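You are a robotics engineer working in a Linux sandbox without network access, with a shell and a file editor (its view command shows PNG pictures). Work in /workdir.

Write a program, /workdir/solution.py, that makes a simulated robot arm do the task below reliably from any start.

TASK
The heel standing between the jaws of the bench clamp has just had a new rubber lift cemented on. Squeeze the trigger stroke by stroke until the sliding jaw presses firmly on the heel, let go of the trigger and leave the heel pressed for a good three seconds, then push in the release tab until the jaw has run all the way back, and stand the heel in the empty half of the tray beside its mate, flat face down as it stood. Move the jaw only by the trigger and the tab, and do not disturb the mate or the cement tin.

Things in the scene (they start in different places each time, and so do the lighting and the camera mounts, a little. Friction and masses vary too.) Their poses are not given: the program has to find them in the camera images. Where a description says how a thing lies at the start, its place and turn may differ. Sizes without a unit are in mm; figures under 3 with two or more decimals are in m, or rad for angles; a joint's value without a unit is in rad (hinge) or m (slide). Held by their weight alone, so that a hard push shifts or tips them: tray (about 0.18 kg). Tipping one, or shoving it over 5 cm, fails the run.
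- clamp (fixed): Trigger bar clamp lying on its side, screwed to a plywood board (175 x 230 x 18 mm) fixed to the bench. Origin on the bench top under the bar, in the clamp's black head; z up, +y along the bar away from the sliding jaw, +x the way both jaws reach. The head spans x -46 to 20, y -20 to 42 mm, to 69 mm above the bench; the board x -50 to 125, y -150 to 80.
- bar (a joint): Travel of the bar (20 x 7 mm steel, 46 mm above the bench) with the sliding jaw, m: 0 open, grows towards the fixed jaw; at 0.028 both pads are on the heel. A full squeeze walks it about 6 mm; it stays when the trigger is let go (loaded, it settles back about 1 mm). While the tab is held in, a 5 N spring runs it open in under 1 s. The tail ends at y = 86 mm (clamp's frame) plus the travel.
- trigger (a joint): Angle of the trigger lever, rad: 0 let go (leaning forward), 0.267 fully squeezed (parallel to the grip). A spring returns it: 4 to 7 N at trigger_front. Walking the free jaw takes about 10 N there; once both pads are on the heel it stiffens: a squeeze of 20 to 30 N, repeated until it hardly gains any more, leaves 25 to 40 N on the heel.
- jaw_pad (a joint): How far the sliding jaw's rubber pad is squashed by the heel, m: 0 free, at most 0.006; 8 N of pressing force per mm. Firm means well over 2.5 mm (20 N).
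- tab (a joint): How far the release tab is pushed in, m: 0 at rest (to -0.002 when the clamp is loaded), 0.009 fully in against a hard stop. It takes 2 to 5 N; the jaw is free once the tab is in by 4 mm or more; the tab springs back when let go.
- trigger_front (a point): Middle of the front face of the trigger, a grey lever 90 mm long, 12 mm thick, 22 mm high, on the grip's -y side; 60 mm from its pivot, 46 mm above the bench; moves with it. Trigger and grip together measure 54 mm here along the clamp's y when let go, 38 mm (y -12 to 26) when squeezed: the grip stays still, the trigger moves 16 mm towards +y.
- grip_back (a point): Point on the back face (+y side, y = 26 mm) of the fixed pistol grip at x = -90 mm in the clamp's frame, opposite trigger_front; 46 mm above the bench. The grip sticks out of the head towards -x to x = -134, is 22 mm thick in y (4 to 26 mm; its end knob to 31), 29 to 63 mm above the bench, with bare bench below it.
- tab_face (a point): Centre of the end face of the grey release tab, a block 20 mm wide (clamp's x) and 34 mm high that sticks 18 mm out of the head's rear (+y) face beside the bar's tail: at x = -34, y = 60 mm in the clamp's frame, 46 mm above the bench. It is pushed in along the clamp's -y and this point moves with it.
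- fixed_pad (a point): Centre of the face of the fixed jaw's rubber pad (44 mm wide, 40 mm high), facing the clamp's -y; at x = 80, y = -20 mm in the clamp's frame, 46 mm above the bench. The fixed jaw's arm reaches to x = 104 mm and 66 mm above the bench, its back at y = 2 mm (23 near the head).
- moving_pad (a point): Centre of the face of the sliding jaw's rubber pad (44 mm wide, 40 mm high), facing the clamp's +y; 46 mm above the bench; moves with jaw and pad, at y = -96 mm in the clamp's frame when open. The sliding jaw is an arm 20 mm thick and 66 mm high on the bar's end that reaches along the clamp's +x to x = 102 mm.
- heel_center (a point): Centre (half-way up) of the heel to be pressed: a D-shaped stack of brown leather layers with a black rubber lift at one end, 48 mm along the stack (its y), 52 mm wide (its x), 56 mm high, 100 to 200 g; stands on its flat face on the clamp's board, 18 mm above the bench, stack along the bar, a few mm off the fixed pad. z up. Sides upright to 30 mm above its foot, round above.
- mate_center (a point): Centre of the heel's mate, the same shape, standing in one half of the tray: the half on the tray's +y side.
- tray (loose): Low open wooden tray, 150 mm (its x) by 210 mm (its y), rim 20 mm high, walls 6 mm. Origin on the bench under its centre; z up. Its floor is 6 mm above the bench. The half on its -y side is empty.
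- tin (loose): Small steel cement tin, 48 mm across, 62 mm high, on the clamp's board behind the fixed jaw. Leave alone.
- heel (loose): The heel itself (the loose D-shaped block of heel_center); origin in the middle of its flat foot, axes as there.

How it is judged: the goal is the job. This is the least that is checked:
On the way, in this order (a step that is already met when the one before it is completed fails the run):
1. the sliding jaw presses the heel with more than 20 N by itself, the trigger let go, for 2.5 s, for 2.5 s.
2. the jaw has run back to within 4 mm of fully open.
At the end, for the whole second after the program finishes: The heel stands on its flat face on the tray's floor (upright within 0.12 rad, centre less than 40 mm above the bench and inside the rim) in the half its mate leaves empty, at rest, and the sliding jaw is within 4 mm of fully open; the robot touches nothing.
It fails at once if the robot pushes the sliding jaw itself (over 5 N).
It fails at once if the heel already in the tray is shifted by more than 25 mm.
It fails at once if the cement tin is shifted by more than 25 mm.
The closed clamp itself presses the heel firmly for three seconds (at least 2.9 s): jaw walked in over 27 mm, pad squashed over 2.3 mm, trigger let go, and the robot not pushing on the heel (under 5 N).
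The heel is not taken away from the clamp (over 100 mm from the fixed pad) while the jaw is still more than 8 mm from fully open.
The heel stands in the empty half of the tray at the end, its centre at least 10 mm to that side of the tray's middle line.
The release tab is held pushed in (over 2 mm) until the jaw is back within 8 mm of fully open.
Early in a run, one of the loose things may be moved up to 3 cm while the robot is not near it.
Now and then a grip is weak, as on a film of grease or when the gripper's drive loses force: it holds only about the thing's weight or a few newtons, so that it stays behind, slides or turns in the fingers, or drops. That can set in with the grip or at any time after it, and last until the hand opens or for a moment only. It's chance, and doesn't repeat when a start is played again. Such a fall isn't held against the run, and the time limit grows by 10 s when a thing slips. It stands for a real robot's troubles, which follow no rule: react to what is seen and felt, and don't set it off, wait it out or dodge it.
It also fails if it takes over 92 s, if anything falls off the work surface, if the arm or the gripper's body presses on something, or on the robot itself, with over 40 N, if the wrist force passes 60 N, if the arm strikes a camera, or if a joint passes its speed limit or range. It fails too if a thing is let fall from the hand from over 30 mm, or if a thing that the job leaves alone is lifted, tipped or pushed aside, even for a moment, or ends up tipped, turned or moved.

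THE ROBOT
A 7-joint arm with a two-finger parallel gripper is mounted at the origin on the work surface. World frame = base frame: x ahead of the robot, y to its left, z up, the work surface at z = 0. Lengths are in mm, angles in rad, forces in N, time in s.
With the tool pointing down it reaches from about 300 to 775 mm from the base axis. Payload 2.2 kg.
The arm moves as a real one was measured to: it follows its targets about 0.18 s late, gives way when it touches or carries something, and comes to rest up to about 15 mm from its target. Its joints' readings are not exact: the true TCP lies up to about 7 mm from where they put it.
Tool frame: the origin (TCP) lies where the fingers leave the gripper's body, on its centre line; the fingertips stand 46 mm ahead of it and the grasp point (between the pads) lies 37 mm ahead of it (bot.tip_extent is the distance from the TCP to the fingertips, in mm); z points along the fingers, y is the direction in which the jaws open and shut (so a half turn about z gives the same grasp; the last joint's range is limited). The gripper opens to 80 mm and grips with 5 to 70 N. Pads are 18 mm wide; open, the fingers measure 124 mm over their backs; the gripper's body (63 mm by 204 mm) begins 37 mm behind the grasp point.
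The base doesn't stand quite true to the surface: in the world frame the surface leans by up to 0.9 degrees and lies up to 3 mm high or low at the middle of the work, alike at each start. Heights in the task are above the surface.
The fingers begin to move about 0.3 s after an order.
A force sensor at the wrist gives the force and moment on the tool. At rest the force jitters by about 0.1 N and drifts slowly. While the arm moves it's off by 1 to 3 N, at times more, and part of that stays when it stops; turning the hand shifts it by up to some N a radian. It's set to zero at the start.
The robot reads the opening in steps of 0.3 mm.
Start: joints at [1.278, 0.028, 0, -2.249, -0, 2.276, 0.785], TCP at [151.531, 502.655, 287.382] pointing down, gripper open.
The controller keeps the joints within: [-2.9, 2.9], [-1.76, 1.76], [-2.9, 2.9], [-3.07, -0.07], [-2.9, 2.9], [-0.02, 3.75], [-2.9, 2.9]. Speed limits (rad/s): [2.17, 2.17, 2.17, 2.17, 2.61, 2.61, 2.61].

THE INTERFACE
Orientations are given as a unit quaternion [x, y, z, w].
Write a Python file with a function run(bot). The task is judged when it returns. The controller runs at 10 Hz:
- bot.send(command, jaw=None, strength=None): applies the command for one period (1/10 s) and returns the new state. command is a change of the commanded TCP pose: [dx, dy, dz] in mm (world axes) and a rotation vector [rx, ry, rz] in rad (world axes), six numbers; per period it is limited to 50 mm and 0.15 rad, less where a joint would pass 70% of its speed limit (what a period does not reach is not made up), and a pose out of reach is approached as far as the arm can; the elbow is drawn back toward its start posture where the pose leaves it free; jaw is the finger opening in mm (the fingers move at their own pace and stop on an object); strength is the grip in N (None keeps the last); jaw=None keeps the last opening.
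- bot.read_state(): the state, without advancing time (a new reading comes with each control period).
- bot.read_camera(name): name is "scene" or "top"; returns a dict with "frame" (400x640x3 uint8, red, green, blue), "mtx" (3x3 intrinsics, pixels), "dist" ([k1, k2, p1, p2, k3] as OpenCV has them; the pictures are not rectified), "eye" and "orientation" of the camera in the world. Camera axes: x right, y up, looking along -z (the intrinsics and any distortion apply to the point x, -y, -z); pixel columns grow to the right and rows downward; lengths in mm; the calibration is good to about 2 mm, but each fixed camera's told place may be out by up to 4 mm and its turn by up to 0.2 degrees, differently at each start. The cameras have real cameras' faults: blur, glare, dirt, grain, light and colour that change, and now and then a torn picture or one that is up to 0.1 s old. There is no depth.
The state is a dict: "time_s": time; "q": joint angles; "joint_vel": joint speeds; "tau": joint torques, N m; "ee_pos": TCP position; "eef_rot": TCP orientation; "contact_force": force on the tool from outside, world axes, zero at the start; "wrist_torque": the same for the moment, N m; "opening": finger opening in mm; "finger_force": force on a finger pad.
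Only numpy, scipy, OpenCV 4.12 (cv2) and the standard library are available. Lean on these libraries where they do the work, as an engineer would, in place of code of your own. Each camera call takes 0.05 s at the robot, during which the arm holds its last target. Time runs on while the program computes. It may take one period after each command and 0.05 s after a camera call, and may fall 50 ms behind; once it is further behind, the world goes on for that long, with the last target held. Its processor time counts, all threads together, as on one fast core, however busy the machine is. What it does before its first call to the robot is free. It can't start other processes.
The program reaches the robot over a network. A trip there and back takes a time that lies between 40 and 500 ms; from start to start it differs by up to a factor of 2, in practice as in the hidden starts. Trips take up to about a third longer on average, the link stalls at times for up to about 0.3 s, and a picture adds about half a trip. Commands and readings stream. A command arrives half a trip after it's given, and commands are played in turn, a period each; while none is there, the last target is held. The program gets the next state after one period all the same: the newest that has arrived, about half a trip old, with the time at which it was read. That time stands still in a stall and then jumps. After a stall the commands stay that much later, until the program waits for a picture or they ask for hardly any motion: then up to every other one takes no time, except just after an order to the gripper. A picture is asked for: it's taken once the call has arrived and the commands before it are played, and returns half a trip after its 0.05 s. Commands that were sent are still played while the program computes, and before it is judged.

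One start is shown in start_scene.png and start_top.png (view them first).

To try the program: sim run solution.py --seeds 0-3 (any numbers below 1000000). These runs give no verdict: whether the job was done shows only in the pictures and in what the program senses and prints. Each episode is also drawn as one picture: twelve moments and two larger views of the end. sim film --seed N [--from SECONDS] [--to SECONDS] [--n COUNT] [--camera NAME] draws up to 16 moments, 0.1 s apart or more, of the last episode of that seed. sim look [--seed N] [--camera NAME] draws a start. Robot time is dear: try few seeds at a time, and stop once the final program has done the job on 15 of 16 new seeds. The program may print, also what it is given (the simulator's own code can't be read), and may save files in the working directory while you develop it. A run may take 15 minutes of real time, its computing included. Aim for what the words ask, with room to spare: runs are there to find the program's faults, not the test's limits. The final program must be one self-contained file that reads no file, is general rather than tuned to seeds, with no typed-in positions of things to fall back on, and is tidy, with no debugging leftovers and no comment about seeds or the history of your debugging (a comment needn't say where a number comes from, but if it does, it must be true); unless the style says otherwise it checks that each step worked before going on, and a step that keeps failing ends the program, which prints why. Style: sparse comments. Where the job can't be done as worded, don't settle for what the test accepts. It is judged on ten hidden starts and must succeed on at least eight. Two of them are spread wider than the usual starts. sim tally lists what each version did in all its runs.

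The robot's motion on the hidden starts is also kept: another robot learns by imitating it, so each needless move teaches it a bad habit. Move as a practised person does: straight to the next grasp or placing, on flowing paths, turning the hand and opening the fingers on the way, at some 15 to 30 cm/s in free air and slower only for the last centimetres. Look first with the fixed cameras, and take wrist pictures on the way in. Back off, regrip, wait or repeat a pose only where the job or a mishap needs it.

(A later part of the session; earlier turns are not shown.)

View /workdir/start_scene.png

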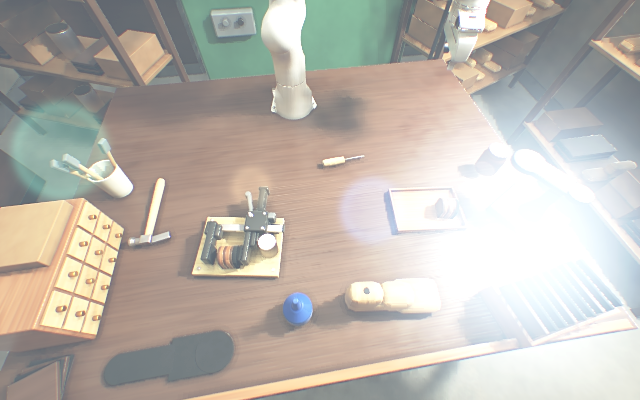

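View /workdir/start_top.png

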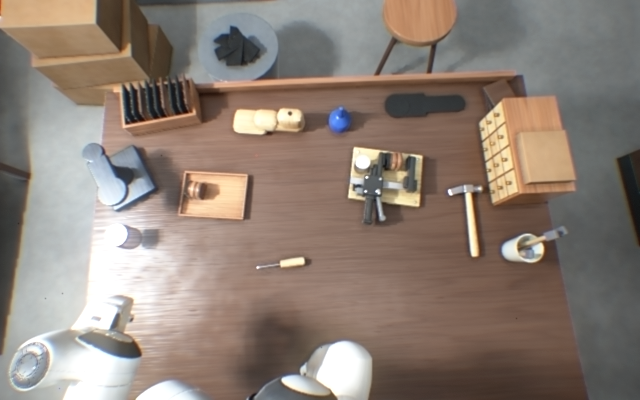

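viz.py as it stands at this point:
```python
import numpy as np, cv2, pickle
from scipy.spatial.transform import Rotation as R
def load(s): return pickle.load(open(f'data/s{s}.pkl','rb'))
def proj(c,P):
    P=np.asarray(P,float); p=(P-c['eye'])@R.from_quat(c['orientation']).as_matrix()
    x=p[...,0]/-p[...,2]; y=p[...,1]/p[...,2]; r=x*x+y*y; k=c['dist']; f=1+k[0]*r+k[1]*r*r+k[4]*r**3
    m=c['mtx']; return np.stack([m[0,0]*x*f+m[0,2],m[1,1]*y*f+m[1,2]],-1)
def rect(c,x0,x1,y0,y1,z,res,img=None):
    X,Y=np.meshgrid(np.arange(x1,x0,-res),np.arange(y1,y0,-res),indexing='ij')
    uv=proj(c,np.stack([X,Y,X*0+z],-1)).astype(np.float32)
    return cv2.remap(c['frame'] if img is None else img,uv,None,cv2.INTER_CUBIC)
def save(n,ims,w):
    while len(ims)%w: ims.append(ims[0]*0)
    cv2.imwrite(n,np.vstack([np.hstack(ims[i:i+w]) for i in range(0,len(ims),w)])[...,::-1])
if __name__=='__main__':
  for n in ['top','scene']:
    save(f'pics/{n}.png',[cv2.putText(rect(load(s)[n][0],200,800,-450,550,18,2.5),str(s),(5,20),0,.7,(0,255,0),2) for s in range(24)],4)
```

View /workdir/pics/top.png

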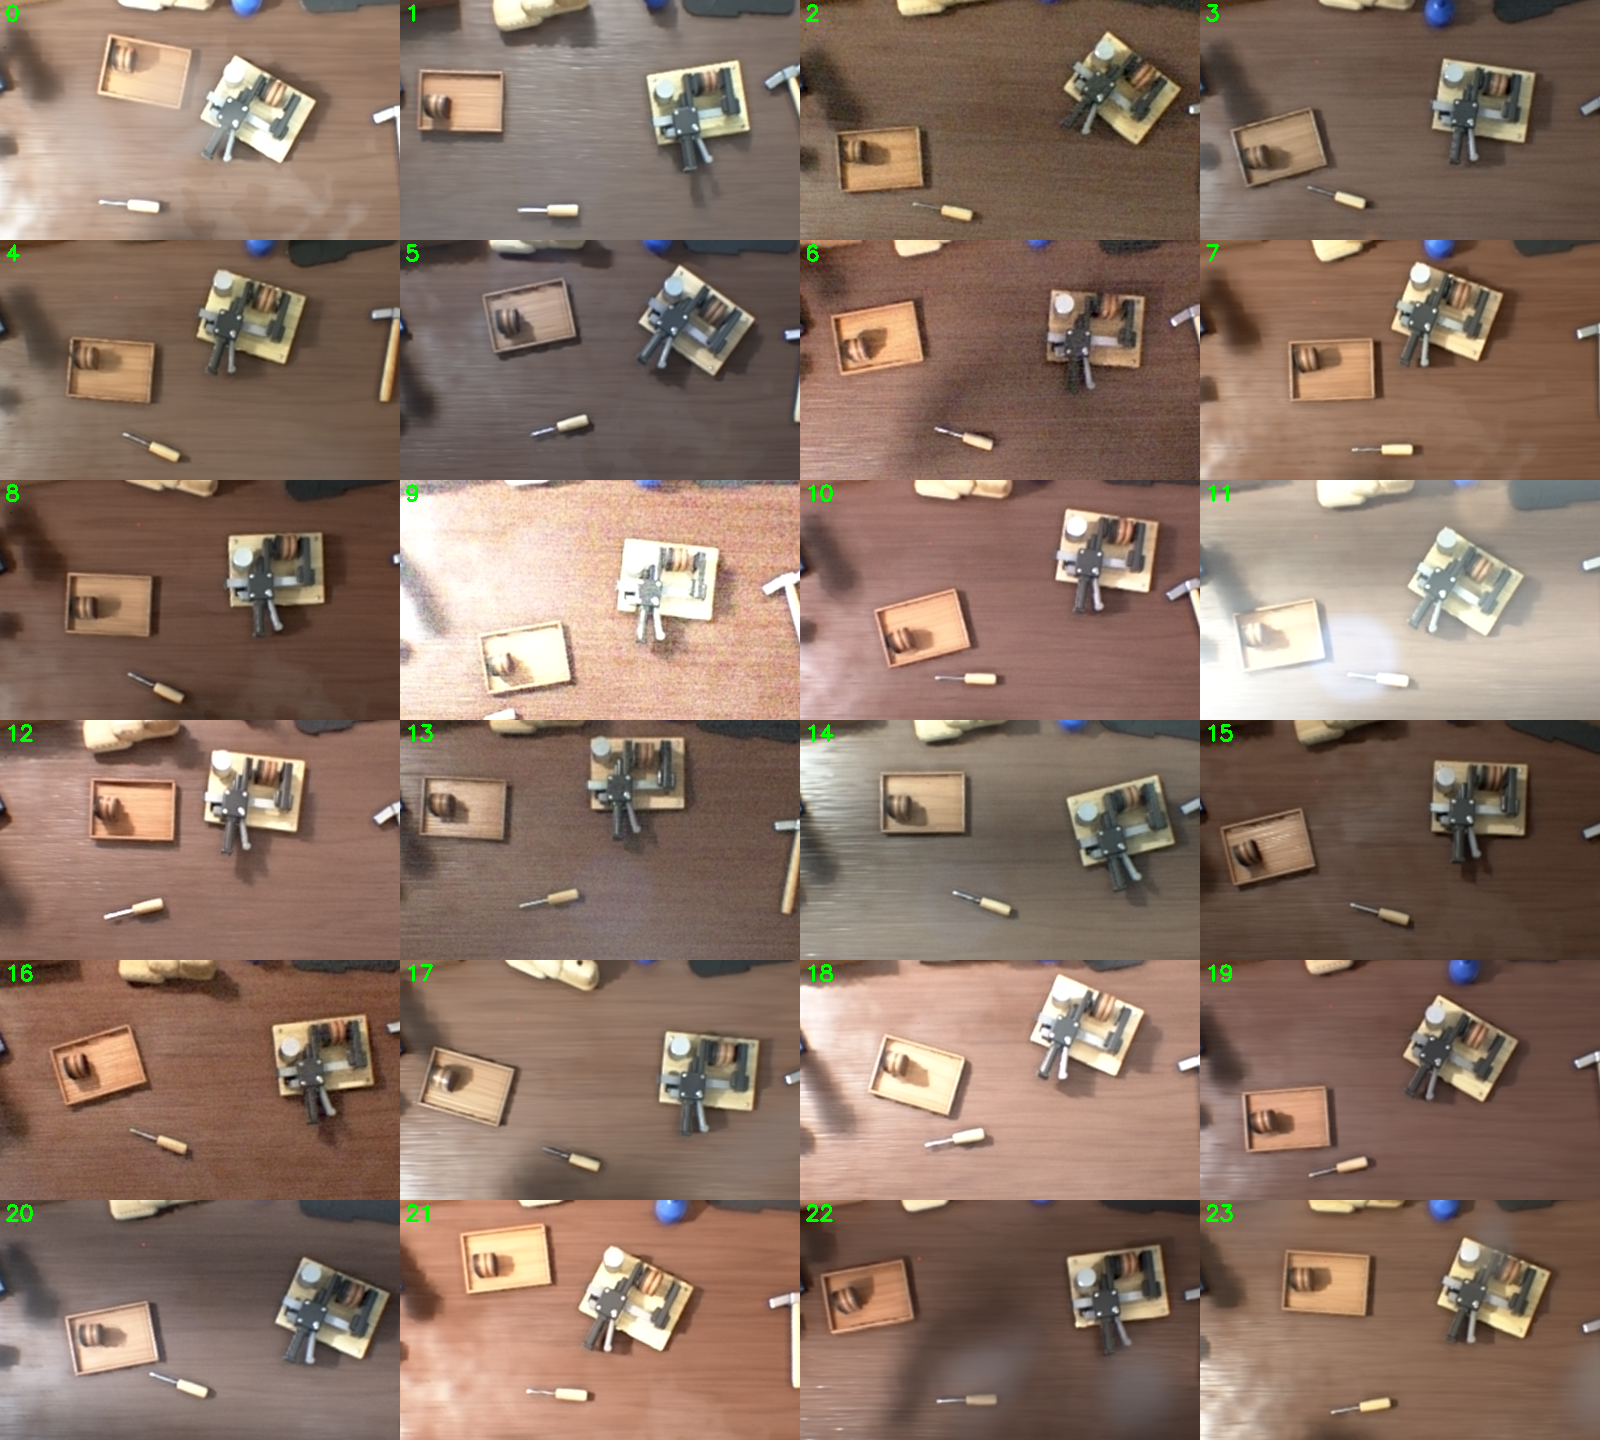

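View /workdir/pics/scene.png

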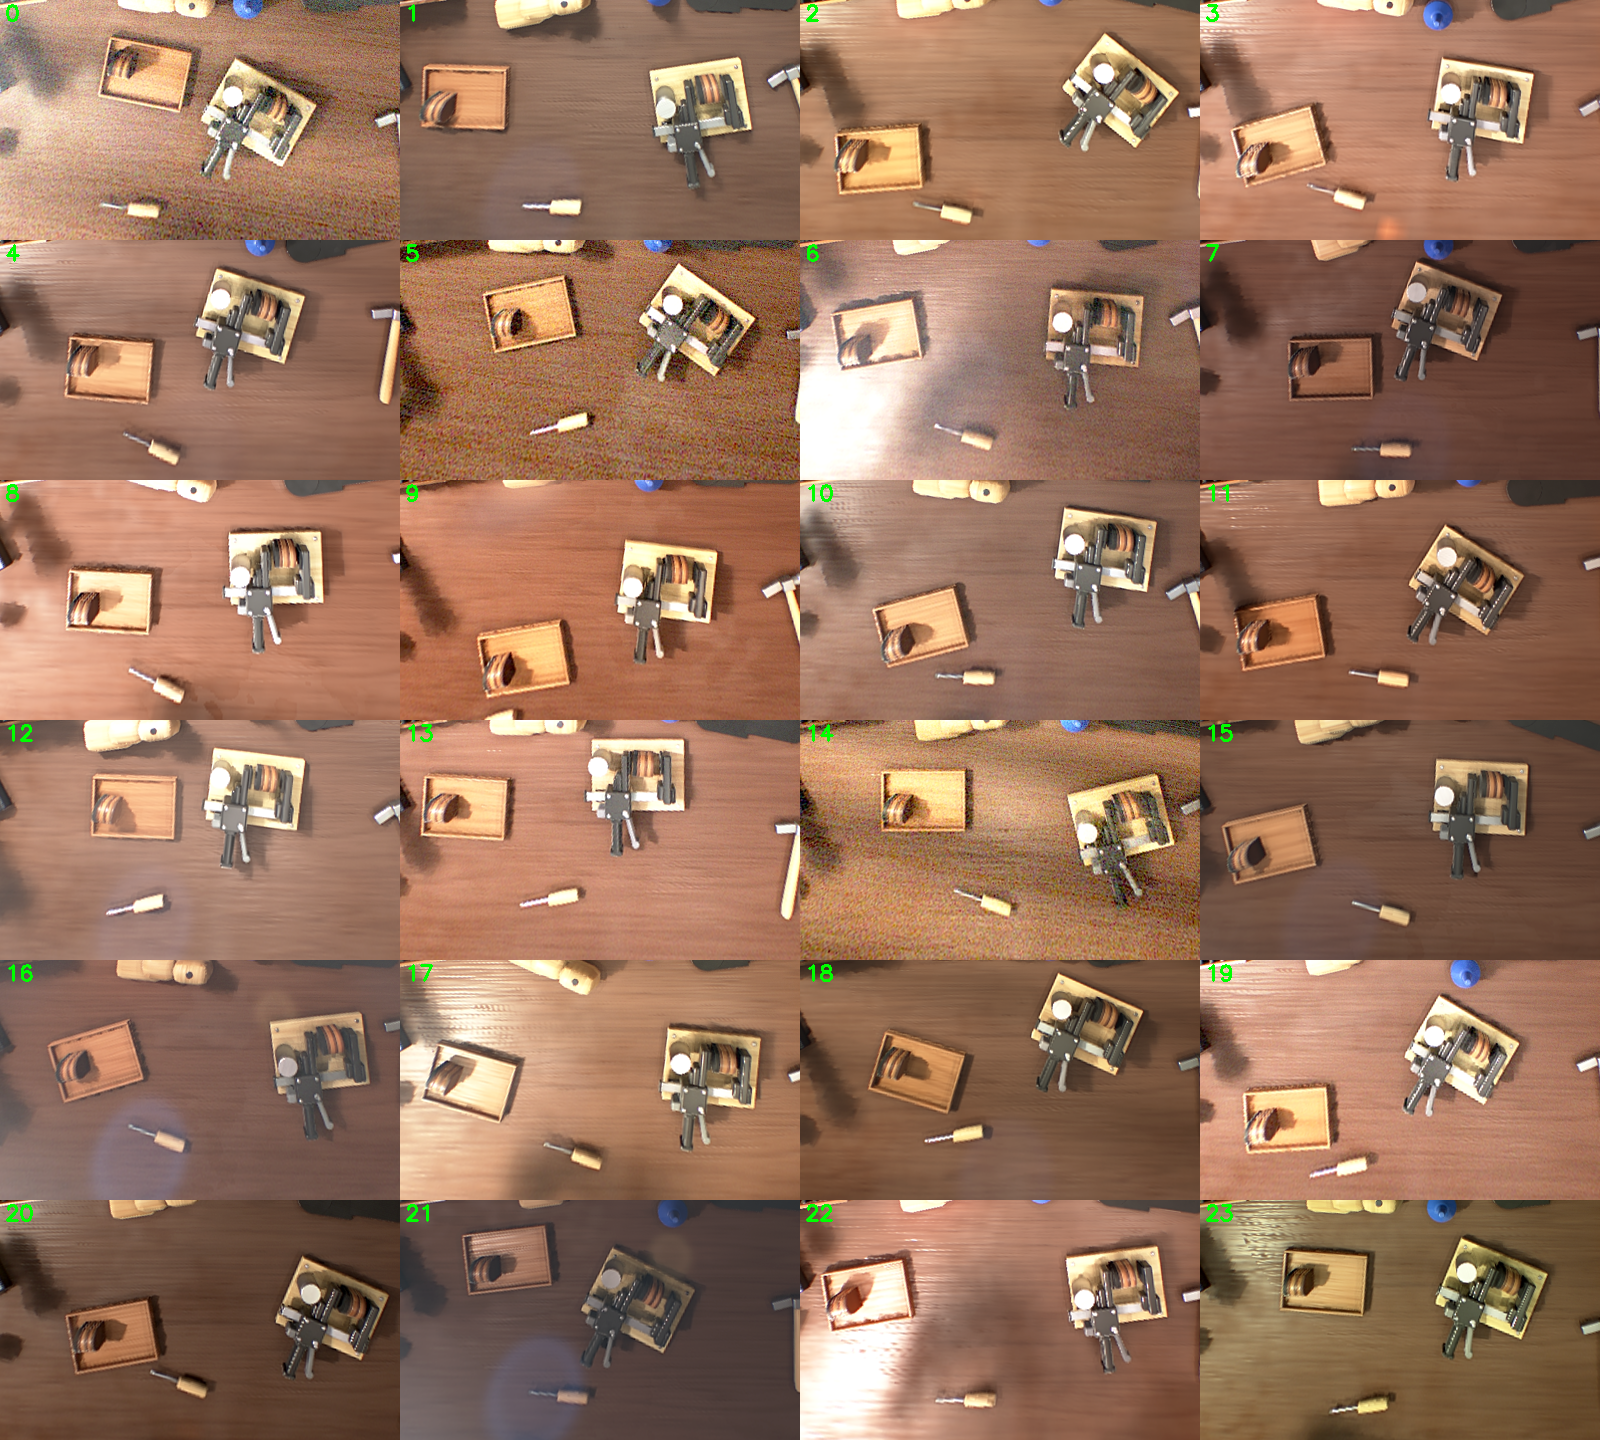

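```bash
cd /workdir; cat > z.py <<'E'
from viz import *
ims=[]
for s,x,y in [(8,550,-150),(15,580,-150),(1,520,-200)]:
  for n in ['top','scene']:
    d=load(s)[n]; im=np.mean([c['frame'] for c in d],0).astype(np.uint8)
    ims.append(rect(d[0],x-180,x+150,y-165,y+165,55,.55,im)[:600,:600])
save('pics/z.png',ims[::2]+ims[1::2],3)
E
python3 z.py; sim look --seed 8 --camera foo
```

View /workdir/pics/z.png

```text
refused: cameras: scene, top
```

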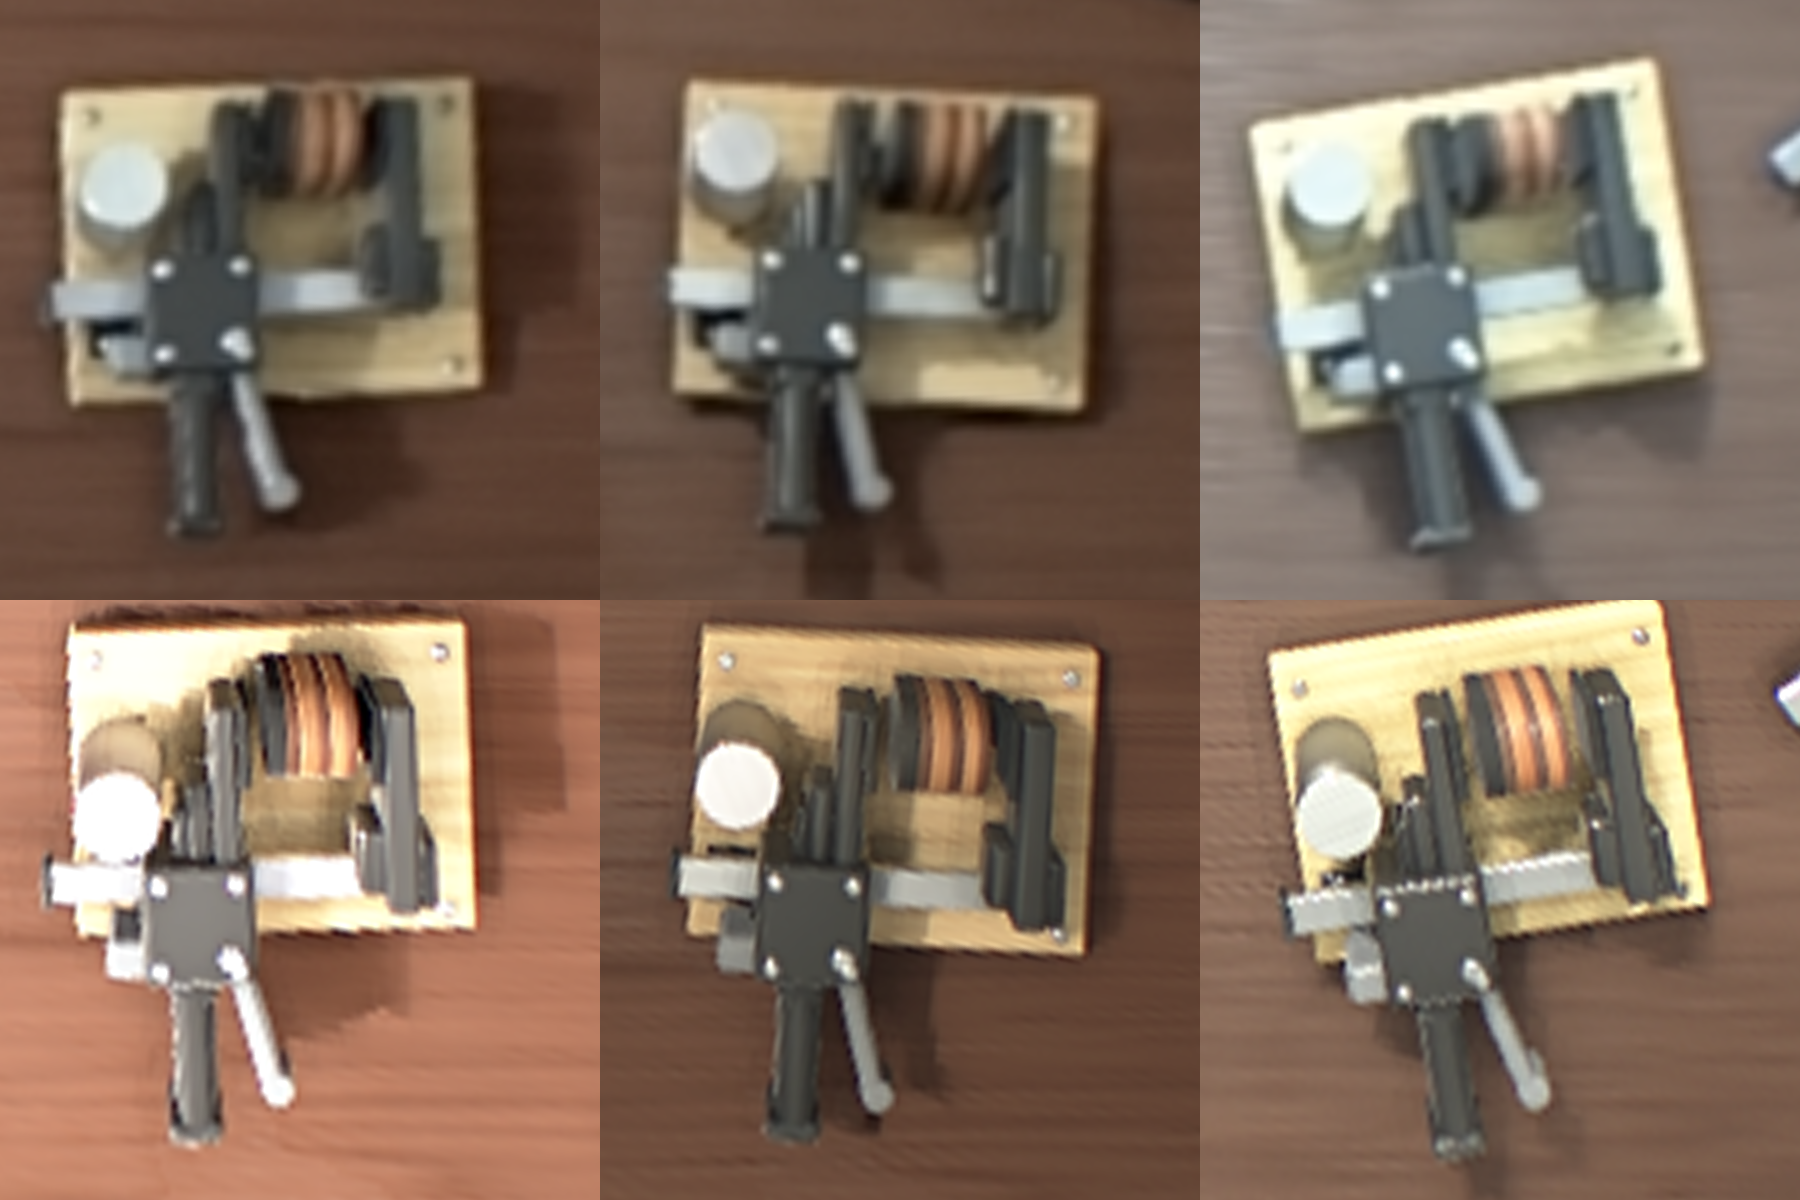

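```bash
cd /workdir; cat > vis.py <<'E'
import cv2
import numpy as np
from scipy.spatial.transform import Rotation as Rot

cv2.setNumThreads(1)
CAMERAS = ("top", "scene")
(BENCH, WOOD, WOOD_SIDE, BLACK, BLACK_SIDE, STEEL, GREY, GREY_SIDE, LID, CAN,
 RUBBER, LEATHER, SEAM, BUTT, RIM, WALL) = range(16)
N_PAINTS = WALL + 8


def turn(yaw):
    c, s = np.cos(yaw), np.sin(yaw)
    return np.array([[c, -s, 0], [s, c, 0], [0, 0, 1]])


def to_world(pose, points):
    return np.asarray(points, float) @ turn(pose[2]).T + [pose[0], pose[1], 0]


def to_local(pose, points):
    return (np.asarray(points, float) - [pose[0], pose[1], 0]) @ turn(pose[2])


def rectangle(x0, x1, y0, y1):
    return np.array([[x0, y0], [x1, y0], [x1, y1], [x0, y1]], float)


def circle(x, y, r, n=14):
    a = np.arange(n) * 2 * np.pi / n
    return np.column_stack([x + r * np.cos(a), y + r * np.sin(a)])


def at(outline, *heights):
    points = np.empty((len(heights), len(outline), 3))
    points[..., :2] = outline
    points[..., 2] = np.array(heights)[:, None]
    return points.reshape(-1, 3)


ARCH = np.vstack([[[-26, 0], [26, 0]], circle(0, 30, 26, 16)[:9]])
LAYERS = ((-24, -20, SEAM), (-20, -9, LEATHER), (-9, -4, SEAM), (-4, 7, LEATHER), (7, 12, SEAM), (12, 24, RUBBER))


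def heel_shapes(foot, rot, eye):
    """Convex pieces of a heel, far ones first."""
    side = ((eye - foot) @ rot)[1]
    shapes = []
    for a, b, paint in sorted(LAYERS, key=lambda l: -abs((l[0] + l[1]) / 2 - side)):
        shapes.append((at(ARCH, a, b), paint))
    if side < -24:
        shapes.append((at(ARCH, -24), BUTT))
    return [(p[:, [0, 2, 1]] @ rot.T + foot, paint) for p, paint in shapes]


def clamp_shapes(p, eye):
    """p: the clamp's x, y, yaw; bar travel; the heel's x, y, yaw and the tin's x, y on the clamp."""
    t = p[3]
    eye = to_local(p, eye)
    black, grey = (BLACK, BLACK_SIDE), (GREY, GREY_SIDE)
    lever = rectangle(-90, 0, -6, 6) @ turn(0.267)[:2, :2].T + [-30, -6]

    def prism(outline, low, high, paints):
        return [(at(outline, low, high), paints[1]), (at(outline, high), paints[0])]

    def row(*groups):
        """Groups that follow each other along y, each given with the y of its middle."""
        return [s for y, g in sorted(groups, key=lambda g: -abs(g[0] - eye[1])) for s in g]

    handle = row((15, prism(rectangle(-128, -46, 4, 26), 29, 63, black)
                  + prism(rectangle(-134, -124, 2, 31), 29, 63, black)),
                 (-15, prism(lever, 35, 57, grey) + prism(circle(-116, -31, 9), 35, 57, grey)))
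    spine = row((60, prism(rectangle(-44, -24, 42, 60), 29, 63, grey)
                 + prism(rectangle(-10, 10, 42, 86 + t), 43, 50, (STEEL, GREY_SIDE))),
                (11, prism(rectangle(-46, 20, -20, 42), 18, 69, black)
                 + [(at(circle(x, y, 4, 8), 70), STEEL) for x, y in ((10, 32), (10, -11), (-37, 32), (-32, -8))]),
                (-50, prism(rectangle(-10, 10, -86 + t, -20), 43, 50, (STEEL, GREY_SIDE))),
                (-110 + t, prism(rectangle(-16, 24, -128 + t, -88 + t), 30, 60, black)))
    jaws = row((50, prism(circle(p[7], p[8], 24), 18, 80, (LID, CAN))),
               (12, prism(rectangle(20, 56, 2, 21), 28, 62, black)),
               (-5, prism(rectangle(20, 104, -13, 2), 26, 66, black)),
               (-17, prism(rectangle(58, 102, -20, -13), 26, 66, black)),
               (-48, heel_shapes(np.array([p[4], p[5], 18]), turn(p[6]), eye)),
               (-100 + t, prism(rectangle(58, 102, -104 + t, -96 + min(t, 28)), 26, 66, black)),
               (-114 + t, prism(rectangle(20, 102, -123 + t, -103 + t), 26, 66, black)))
    spine += [(at(rectangle(-16, 22, -123 + t, -103 + t), 66), BLACK)]
    rows = sorted(((-90, handle), (-13, spine), (64, jaws)), key=lambda g: -abs(g[0] - eye[0]))
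    shapes = prism(rectangle(-50, 125, -150, 80), 0, 18, (WOOD, WOOD_SIDE)) + [s for _, g in rows for s in g]
    rot, shift = turn(p[2]).T, np.array([p[0], p[1], 0])
    return [(points @ rot + shift, paint) for points, paint in shapes]


def tray_shapes(p, eye):
    """p: the tray's x, y, yaw; the mate's x, y, yaw in the tray."""
    eye = to_local(p, eye)
    outer, inner = rectangle(-75, 75, -105, 105), rectangle(-69, 69, -99, 99)
    insides, outsides, rim = [], [], []
    for i, normal in enumerate(((0, -1), (1, 0), (0, 1), (-1, 0))):
        edge = [i, (i + 1) % 4]
        if (eye[:2] - inner[i]) @ normal < 0:
            insides.append((at(inner[edge], 6, 20), WALL + i))
        else:
            outsides.append((at(outer[edge], 0, 20), WALL + 4 + i))
        rim.append((at(np.vstack([outer[edge], inner[edge]]), 20), RIM))
    shapes = ([(at(inner, 6), WOOD)] + insides + outsides + rim
              + heel_shapes(np.array([p[3], p[4], 6]), turn(p[5]), eye))
    return [(to_world(p, points), paint) for points, paint in shapes]


class View:
    """One picture with its calibration."""
    FINE = 4

    def __init__(self, shot):
        self.image = shot["frame"].astype(np.float32)
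        self.eye = np.asarray(shot["eye"], float)
        self.rot = Rot.from_quat(shot["orientation"]).as_matrix() * [1, -1, -1]
        self.mtx, self.dist = shot["mtx"], shot["dist"]

    def project(self, points):
        p = (points - self.eye) @ self.rot
        xy = p[..., :2] / p[..., 2:]
        r = (xy ** 2).sum(-1, keepdims=True)
        k1, k2, _, _, k3 = self.dist
        return xy * (1 + r * (k1 + r * (k2 + r * k3))) * np.diag(self.mtx)[:2] + self.mtx[:2, 2]

    def window(self, shapes, margin):
        uv = self.project(np.vstack([s[0] for s in shapes]))
        size = self.image.shape[1::-1]
        low = np.clip(uv.min(0) - margin, 0, np.subtract(size, 8)).astype(int)
        return low, np.clip(uv.max(0) + margin + 1, low + 8, size).astype(int)

    def draw(self, shapes, window):
        low, high = window
        canvas = np.zeros((high - low)[::-1] * self.FINE, np.uint8)
        uv = self.project(np.vstack([s[0] for s in shapes]))
        uv = np.rint(((uv - low + 0.5) * self.FINE - 0.5) * 16).astype(np.int32)
        i = 0
        for points, paint in shapes:
            cv2.fillConvexPoly(canvas, cv2.convexHull(uv[i:i + len(points)]), int(paint), cv2.LINE_8, 4)
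            i += len(points)
        return canvas

    def coverage(self, canvas):
        """Share of each paint in each pixel."""
        h, w = np.array(canvas.shape) // self.FINE
        cell = (np.arange(h * w).reshape(h, w) * N_PAINTS).repeat(self.FINE, 0).repeat(self.FINE, 1)
        count = np.bincount((cell + canvas).ravel(), minlength=h * w * N_PAINTS).astype(np.float32)
        return cv2.GaussianBlur(count.reshape(h, w, -1), (5, 5), 0.9).reshape(h * w, -1) / self.FINE ** 2

    def tint(self, canvas, colours):
        table = np.zeros((256, 1, 3), np.uint8)
        table[:N_PAINTS, 0] = np.clip(colours, 0, 255)
        small = cv2.resize(cv2.applyColorMap(canvas, table), None, fx=1 / self.FINE, fy=1 / self.FINE,
                           interpolation=cv2.INTER_AREA)
        return cv2.GaussianBlur(small.astype(np.float32), (5, 5), 0.9).reshape(-1, 3)

    def fit(self, model, start, steps, rounds=6):
        """Gauss-Newton fit of a drawn model, its colours left free. A step of 0 holds that parameter.
        Returns the parameters and the share of the picture's variance that the model explains."""
        p, steps = np.array(start, float), np.array(steps, float)
        free = np.flatnonzero(steps)
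        low, high = window = self.window(model(p, self.eye), 6)
        seen = cv2.GaussianBlur(self.image[low[1]:high[1], low[0]:high[0]], (5, 5), 0.6).reshape(-1, 3)
        weight = None
        for _ in range(rounds):
            cover = self.coverage(self.draw(model(p, self.eye), window))
            if weight is None:
                body = (cover[:, BENCH] < 0.5).reshape((high - low)[::-1]).astype(np.uint8)
                weight = near = cv2.dilate(body, np.ones((9, 9))).ravel().astype(np.float32)
            weighted = cover.T * weight
            colours = np.linalg.solve(weighted @ cover + 0.05 * np.eye(N_PAINTS), weighted @ seen + 0.05 * seen.mean(0))
            error = seen - cover @ colours
            size = (error ** 2).sum(1)
            weight = (near / (1 + size / (6 * np.median(size[near > 0]) + 30))).astype(np.float32)
            slopes = []
            for nudge in np.diag(steps)[free]:
                ahead, behind = (self.tint(self.draw(model(p + d, self.eye), window), colours) for d in (nudge, -nudge))
                slopes.append((ahead - behind).ravel() / 2)
            slopes = np.array(slopes)
            weighted = slopes * weight.repeat(3)
            move = np.linalg.solve(weighted @ slopes.T + 10 * np.eye(len(free)), weighted @ error.ravel())
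            p[free] += np.clip(1.4 * move, -2.5, 2.5) * steps[free]
            if np.abs(move).max() < 0.1:
                break
        return p, 1 - size[near > 0].mean() / (seen[near > 0].var(0).sum() + 10)


CELL, REACH = 4.0, 900


def find_rectangles(views, width, length, count=3):
    """Likeliest poses of a flat rectangle about 19 mm high, from its edges in the pictures."""
    axis = np.arange(-REACH, REACH + 1, CELL)
    x, y = np.meshgrid(axis[axis > 150], axis[np.abs(axis) < 620])
    grid = np.dstack([x, y, np.full(x.shape, 19.0)])
    slopes = []
    for view in views:
        flat = cv2.remap(view.image, view.project(grid).astype(np.float32), None, cv2.INTER_LINEAR,
                         borderMode=cv2.BORDER_REPLICATE)
        flat = cv2.GaussianBlur(flat[..., :2].mean(2), (0, 0), 0.8)
        slope = np.dstack([cv2.Sobel(flat, -1, 1, 0), cv2.Sobel(flat, -1, 0, 1)])
        size = np.linalg.norm(slope, axis=2)
        slopes.append(slope / (size + cv2.blur(size, (15, 15)) + 20)[..., None])
    best, best_yaw = np.zeros(x.shape, np.float32), np.zeros(x.shape)
    for yaw in np.radians(np.arange(-90, 90, 4)):
        ex, ey = turn(yaw)[:2, :2].T
        score = 1
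        for normal, along, span, gap in ((ex, ey, length, width), (ey, ex, width, length)):
            edge = sum(np.abs(cv2.transform(s, normal[None])) - np.abs(cv2.transform(s, along[None])) for s in slopes)
            line = sum(shifted(edge, along * d / CELL) for d in np.linspace(-0.45, 0.45, 12) * span) / 12
            for sign in (-0.5, 0.5):
                score = score * np.maximum(shifted(line, normal * sign * gap / CELL) + 0.05, 0.02)
        best_yaw[score > best] = yaw
        best = np.maximum(best, score)
    poses = []
    for _ in range(count):
        i = np.unravel_index(best.argmax(), best.shape)
        poses.append((x[i], y[i], best_yaw[i], best[i]**.25))
        best[np.hypot(x - x[i], y - y[i]) < 30] = 0
    return poses


def shifted(image, by):
    dx, dy = np.rint(by).astype(int)
    return np.roll(image, (dy, dx), (0, 1))
E
cat > t1.py <<'E'
from vis import *; from viz import load; import time
np.set_printoptions(precision=2,suppress=True,linewidth=200)
for s in range(24):
    d=load(s); V=[View(d[n][0]) for n in CAMERAS]; t=time.time()
    print(s,np.array(find_rectangles(V,175,230,2)).ravel(),np.array(find_rectangles(V,150,210,2)).ravel(),round(time.time()-t,2))
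E
OMP_NUM_THREADS=1 python3 t1.py
```

```text
0 [524.   -96.    -0.52   0.96 632.   172.    -0.17   0.74] [ 620.    188.     -0.17    1.03  484.   -128.      1.15    0.53] 0.4
1 [ 548.   -200.      0.17    0.99  532.    392.      0.03    0.55] [ 552.    396.     -0.03    0.81  572.   -184.      0.17    0.63] 0.45
2 [ 576.   -252.     -0.66    0.85  396.    336.      0.1     0.67] [ 404.    348.      0.1     1.03  596.   -252.     -0.66    0.55] 0.52
3 [ 548.   -156.     -0.17    1.06  428.    336.      0.24    0.7 ] [ 436.    352.      0.24    1.07  544.   -144.     -0.1     0.66] 0.43
4 [612.   -76.    -0.31   1.03 464.   260.    -0.1    0.64] [476.   280.    -0.1    0.93 476.   248.    -0.1    0.7 ] 0.43
5 [ 600.   -188.     -0.59    0.96  604.    220.      0.17    0.7 ] [ 612.    228.      0.24    0.9   620.   -192.     -0.59    0.61] 0.45
6 [ 580.   -184.     -0.1     0.98  568.    344.      0.17    0.64] [ 560.    360.      0.17    0.93  592.   -180.     -0.03    0.57] 0.43
7 [624.   -68.    -0.38   1.03 468.   208.     0.03   0.69] [ 480.    220.      0.03    1.02  624.   -112.      1.22    0.58] 0.43
8 [ 580.   -140.      0.03    1.13  504.    264.     -0.03    0.7 ] [ 492.    280.     -0.03    1.06  608.   -124.      0.03    0.58] 0.44
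9 [ 552.   -116.     -0.1     1.04  364.    228.      0.17    0.7 ] [356.   236.     0.17   0.89 864.   400.    -0.03   0.58] 0.51
10 [ 624.   -216.     -0.1     1.02  444.    232.      0.24    0.74] [ 432.    244.      0.24    1.19  644.   -204.     -0.17    0.72] 0.43
11 [ 552.   -112.     -0.59    0.92  432.    340.      0.17    0.7 ] [ 416.    352.      0.1     0.82  568.   -112.     -0.52    0.63] 0.46
12 [628.   -84.    -0.1    1.13 592.   208.    -0.03   0.71] [584.   216.    -0.03   0.91 640.   -76.    -0.1    0.72] 0.5
13 [664.   -40.    -0.03   0.84 592.   380.    -0.1    0.65] [584.   392.    -0.03   1.   680.   -28.     0.03   0.55] 0.39
14 [ 548.   -252.      0.24    0.98  608.    236.      0.03    0.69] [ 600.    240.     -0.03    1.02  412.   -380.      0.17    0.52] 0.49
15 [ 608.   -148.     -0.03    1.1   480.    372.      0.24    0.65] [ 488.    380.      0.24    0.93  620.   -136.     -0.03    0.74] 0.53
16 [ 564.   -252.      0.1     0.91  532.    300.      0.31    0.64] [544.   312.     0.31   0.95 516.   300.     0.31   0.67] 0.51
17 [ 528.   -224.     -0.1     0.97  504.    364.     -0.31    0.67] [ 496.    380.     -0.24    0.99  540.   -212.     -0.1     0.59] 0.39
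18 [ 640.   -168.     -0.38    1.01  528.    240.     -0.31    0.77] [ 516.    256.     -0.24    1.14  656.   -160.     -0.38    0.61] 0.47
19 [ 580.   -100.     -0.52    1.01  408.    320.      0.03    0.65] [ 400.    332.      0.03    1.03  608.   -100.     -0.45    0.5 ] 0.39
20 [ 532.   -280.     -0.38    0.94  472.    260.      0.17    0.72] [ 456.    272.      0.17    1.    564.   -276.     -0.38    0.6 ] 0.43
21 [552.   -40.    -0.45   1.01 648.   276.     0.1    0.68] [652.   288.     0.1    1.11 664.   260.     0.17   0.48] 0.42
22 [ 584.   -240.      0.1     1.05  572.    372.      0.17    0.68] [ 560.    384.      0.17    0.97  604.   -228.      0.17    0.71] 0.42
23 [ 580.   -180.     -0.38    1.    604.    228.     -0.03    0.66] [ 596.    240.     -0.03    1.02  616.   -184.     -0.31    0.53] 0.4
```

```bash
cd /workdir; cat > t2.py <<'E'
from vis import *; from viz import load,save; import time,pickle
np.set_printoptions(precision=2,suppress=True,linewidth=220)
ims=[];res={}
for s in range(24):
    d=load(s); V=[View(d[n][0]) for n in CAMERAS]
    b=find_rectangles(V,175,230,1)[0]; tr=find_rectangles(V,150,210,1)[0]; t=time.time()
    o=to_world(b,[-37.5,35,0]); P=[];T=[]
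    for v in V:
        p,sc=v.fit(clamp_shapes,[o[0],o[1],b[2],0,80,-48,0,72,50],[1.5,1.5,.015,2,2,2,.06,3,3],10); P.append([*p,sc])
        c=[v.fit(tray_shapes,[*tr[:3],mx,52,0],[0,0,0,3,3,0],2) for mx in (-25,0,25)]
        q,sc=v.fit(tray_shapes,max(c,key=lambda a:a[1])[0],[1.5,1.5,.015,2,2,.06],10); T.append([*q,sc])
        if s in(0,8,9,15):
          for m,pp in((clamp_shapes,p),(tray_shapes,q)):
            lo,hi=w=v.window(m(pp,v.eye),6); cv=v.draw(m(pp,v.eye),w); seen=v.image[lo[1]:hi[1],lo[0]:hi[0]]
            col=np.linalg.lstsq(v.coverage(cv),seen.reshape(-1,3),rcond=1e-3)[0].clip(0,255).astype(np.uint8)
            ims+= [cv2.resize(seen.astype(np.uint8),(250,250),interpolation=cv2.INTER_CUBIC),cv2.resize(col[cv],(250,250))]
    P=np.array(P);T=np.array(T);res[s]=(P,T)
    print(s,P[0],P[1]-P[0],round(time.time()-t,2)); print('    ',T[0],T[1]-T[0])
save('pics/z.png',ims,8);pickle.dump(res,open('res.pkl','wb'))
for k in (0,1):
    A=np.array([r[k] for r in res.values()]); print(A.mean(0),A.std(0),(A[:,1]-A[:,0]).mean(0),(A[:,1]-A[:,0]).std(0),sep='\n')
E
OMP_NUM_THREADS=1 python3 t2.py
```

View /workdir/pics/z.png

```text
0 [513.39 -44.74  -0.51   6.64  84.02 -46.96   0.02  69.85  56.25   0.72] [-7.73 -0.41 -0.   -1.11  5.51 -2.24  0.09 -1.05 -3.51 -0.07] 0.83
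     [619.24 187.44  -0.2   23.89  56.54  -0.05   0.69] [-3.51 -0.51 -0.    5.81 -5.22  0.18 -0.07]
1 [ 504.19 -165.16    0.15   10.42   58.78  -51.21   -0.25   65.1    49.23    0.69] [-0.06 -7.09  0.   -2.12 17.13  0.32  0.19  5.39  2.46  0.06] 0.95
     [544.58 397.38  -0.04 -29.44  51.36   0.05   0.78] [ 6.69 -9.04  0.   16.52  1.99 -0.13  0.03]
2 [ 575.4  -205.37   -0.66   11.44   72.04  -46.94    0.02   61.38   55.75    0.7 ] [-10.07   5.91  -0.02  -2.25  12.34  -0.79  -0.08  -1.05  -1.26   0.02] 1.22
     [401.75 350.21   0.09  22.7   57.7   -0.11   0.68] [-0.22  1.83 -0.01  2.44 -3.42  0.09  0.05]
3 [ 520.25 -117.51   -0.15    9.6    67.72  -50.58   -0.02   76.91   53.22    0.68] [-1.44  4.06  0.   -0.42  8.31 -1.8  -0.01 -2.88 -4.64 -0.03] 0.68
     [432.36 349.83   0.28 -16.92  56.08  -0.13   0.63] [ 4.52  3.08  0.    5.04 -1.17  0.12  0.07]
4 [584.97 -32.91  -0.3    8.61  77.41 -50.61  -0.05  81.11  53.67   0.71] [ 2.18  2.59  0.   -0.34  5.75 -1.66  0.03 -3.07 -0.21 -0.01] 0.63
     [475.63 272.34  -0.08  22.89  61.03   0.02   0.71] [ 0.99  4.68  0.    7.38 -3.75  0.06  0.06]
5 [ 594.19 -141.41   -0.62    1.77   58.63  -51.54   -0.26   73.56   51.59    0.64] [ -3.95   1.91   0.     1.98  19.97  -1.23   0.34 -21.44   4.04   0.02] 1.14
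     [609.97 227.07   0.21 -30.54  41.55   0.19   0.67] [ 7.37 -0.52 -0.   21.27 11.11 -0.26  0.04]
6 [ 545.   -149.22   -0.08    4.34   85.59  -49.33   -0.03   75.14   54.69    0.79] [ 3.5   2.16  0.    0.4   2.94  0.07 -0.05 -2.85 -2.58 -0.06] 1.03
     [554.33 355.55   0.18 -17.97  52.47  -0.02   0.64] [ 11.43   1.13  -0.01   2.32 -11.19  -0.17  -0.1 ]
7 [601.8  -20.65  -0.36   1.58  73.5  -47.69  -0.03  78.23  53.62   0.68] [ 1.32  1.88 -0.01  0.5   6.81 -0.35  0.05 -2.94 -0.55 -0.05] 0.98
     [475.44 218.64   0.04  25.22  58.65   0.06   0.59] [ 3.07  4.16 -0.01  7.49 -5.26  0.04  0.03]
8 [ 542.42 -105.63    0.03   10.6    76.1   -51.58   -0.06   70.43   50.3     0.75] [  1.63   1.64  -0.     1.55   6.07   1.4   -0.1  -17.74   2.3   -0.11] 0.89
     [490.07 277.02  -0.04 -12.12  57.24   0.01   0.72] [ 6.99 -0.01 -0.01  4.   -4.55  0.11  0.01]
9 [522.54 -79.37  -0.12   5.85  76.67 -46.89   0.09  75.    60.52   0.6 ] [-10.34   1.35   0.01  -3.29   5.61  -1.36  -0.04  12.03 -12.89   0.05] 0.75
     [356.13 238.12   0.17 -29.27  36.8   -0.08   0.56] [-3.92  3.3  -0.   18.24 18.67  0.2   0.22]
10 [ 595.89 -177.48   -0.14    9.08   74.14  -53.21    0.04   64.41   55.81    0.76] [-1.38  5.3  -0.01 -0.49 12.16 -1.22  0.09  0.17 -2.35 -0.1 ] 0.94
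     [430.02 243.26   0.26 -21.24  57.84  -0.02   0.69] [ 3.67  5.04 -0.    3.93 -1.97  0.18  0.09]
11 [535.7  -63.86  -0.56  -0.46  73.76 -46.17  -0.07  83.68  52.61   0.56] [ 4.18  0.86  0.    0.87  5.32 -4.17  0.11 -2.99 -1.69  0.08] 0.74
     [411.23 352.26   0.2   12.04  55.17  -0.1    0.44] [ 6.69 -1.79 -0.02 -2.35 -2.83  0.15  0.13]
12 [592.67 -45.83  -0.12   2.75  66.03 -52.71  -0.19  79.84  52.28   0.65] [-0.49 -1.26  0.    2.07  9.62 -0.41  0.12  0.82  2.83  0.02] 0.74
     [574.17 216.18  -0.03 -25.25  44.71   0.27   0.67] [12.05 -0.92 -0.01 19.77 14.63 -0.31 -0.02]
13 [628.53  -6.87   0.     5.04  61.09 -47.52   0.02  83.45  54.72   0.56] [-1.59 -1.98  0.    0.4  10.51  0.95 -0.05 -3.67 -0.14  0.04] 0.66
     [580.94 390.82  -0.06  -1.37  49.15  -0.06   0.73] [ 1.63 -2.61 -0.01  1.02 -2.19  0.13  0.02]
14 [ 508.92 -225.97    0.24    3.     59.95  -50.8    -0.23   66.58   55.7     0.67] [-6.14  0.03 -0.   -4.34 23.26 -0.18  0.23  1.11 -0.28 -0.  ] 1.03
     [593.76 240.01   0.01 -23.85  54.73  -0.2    0.62] [ 6.91  1.39 -0.01  8.06 -1.    0.23  0.11]
15 [ 572.88 -109.48   -0.05    2.77   65.46  -53.61   -0.05   66.73   56.22    0.7 ] [-0.18 -3.12 -0.01 -0.34 13.57 -0.25 -0.01 -3.39 -1.11  0.03] 1.11
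     [481.96 380.11   0.23 -22.53  45.94   0.16   0.81] [ 8.66 -1.98 -0.01 13.89  2.31 -0.03  0.09]
16 [ 525.6  -226.01    0.11    2.85   64.36  -53.74   -0.14   76.26   46.05    0.7 ] [ -2.49   7.91  -0.    -1.55  17.7   -1.21   0.12 -22.79   9.68   0.03] 0.75
     [536.87 305.2    0.29  -3.82  46.48   0.05   0.77] [ 6.39  3.55 -0.01 14.95  2.01 -0.1   0.06]
17 [ 492.66 -185.05   -0.09    9.89   72.57  -50.32   -0.01   77.12   54.89    0.72] [ 4.97 -1.62 -0.   -4.19  9.32 -1.71  0.06 -2.18 -6.31 -0.1 ] 0.84
     [488.33 378.95  -0.28  11.36  50.35  -0.12   0.67] [ 6.47 -0.69 -0.01 10.84 -8.68 -0.13  0.06]
18 [ 621.81 -119.85   -0.41   -1.25   71.65  -49.13    0.1    65.96   46.31    0.65] [-0.31  2.32 -0.    1.4  13.63 -3.97 -0.07 -1.32  2.74  0.04] 0.89
     [512.17 257.16  -0.29   8.17  56.35  -0.02   0.6 ] [ 8.53  0.36 -0.01  3.27 -0.25  0.14  0.01]
19 [566.85 -51.61  -0.52   1.02  73.36 -48.41   0.01  62.04  54.23   0.71] [-2.92 -0.73 -0.   -0.89  6.28 -3.39  0.03 -1.27 -4.05 -0.04] 0.42
     [402.99 332.21   0.07  -5.68  54.74   0.04   0.65] [-1.68  0.43 -0.01  4.14 -3.7   0.12  0.09]
20 [ 512.92 -234.14   -0.4     5.72   75.78  -53.7     0.05   74.01   56.63    0.62] [-3.23  4.84 -0.01 -5.14  7.58 -3.02  0.1   0.5  -5.16  0.04] 0.72
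     [454.22 267.87   0.19  17.58  48.62  -0.15   0.66] [ 5.5   2.23 -0.01  0.24 -4.6   0.09  0.03]
21 [539.54   9.17  -0.46  -2.93  81.02 -48.08  -0.05  46.47  51.23   0.68] [-5.21 -3.94  0.    0.86  7.23  0.22  0.06 35.16  1.   -0.11] 0.81
     [654.27 285.21   0.12 -14.12  49.74  -0.05   0.77] [-2.41 -2.2  -0.01  0.51 -2.55  0.06  0.01]
22 [ 545.88 -214.96    0.14    8.48   76.89  -47.64    0.01   80.54   50.76    0.75] [ -3.31   5.65  -0.     0.07   3.34  -0.15   0.04 -29.46   2.26  -0.04] 0.78
     [556.68 380.53   0.18   2.94  49.02   0.06   0.64] [  5.03   3.35  -0.01   8.04 -18.28  -0.46   0.01]
23 [ 562.21 -136.79   -0.38    6.4    80.27  -49.22   -0.03   75.44   55.37    0.7 ] [-2.74  7.46 -0.01 -0.75  6.16  0.49  0.02 -1.54 -4.18 -0.03] 0.83
     [592.8  234.83  -0.07   3.6   57.92   0.03   0.73] [ 1.69  5.44 -0.    6.7  -7.37  0.12  0.01]
[[ 554.43 -118.78   -0.22    5.13   71.95  -49.9    -0.05   72.05   53.4     0.68]
 [ 552.52 -117.29   -0.22    4.42   81.79  -50.97    0.01   69.28   52.42    0.67]]
[[38.01 73.83  0.26  4.    7.56  2.36  0.1   8.41  3.24  0.06]
 [38.58 72.23  0.26  3.77  4.37  2.62  0.07 10.1   2.34  0.04]]
[-1.91  1.49 -0.   -0.71  9.84 -1.07  0.05 -2.77 -0.98 -0.01]
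[ 3.96  3.61  0.01  1.95  5.27  1.46  0.1  12.03  4.27  0.06]
[[509.58 297.42   0.06  -4.32  52.09  -0.01   0.67]
 [513.85 298.24   0.05   3.32  50.54   0.01   0.72]]
[[78.53 64.39  0.16 18.59  5.89  0.11  0.08]
 [79.36 63.13  0.16 16.19  6.16  0.14  0.08]]
[ 4.27  0.82 -0.01  7.65 -1.55  0.02  0.04]
[4.33 3.14 0.01 6.46 7.62 0.18 0.06]
```

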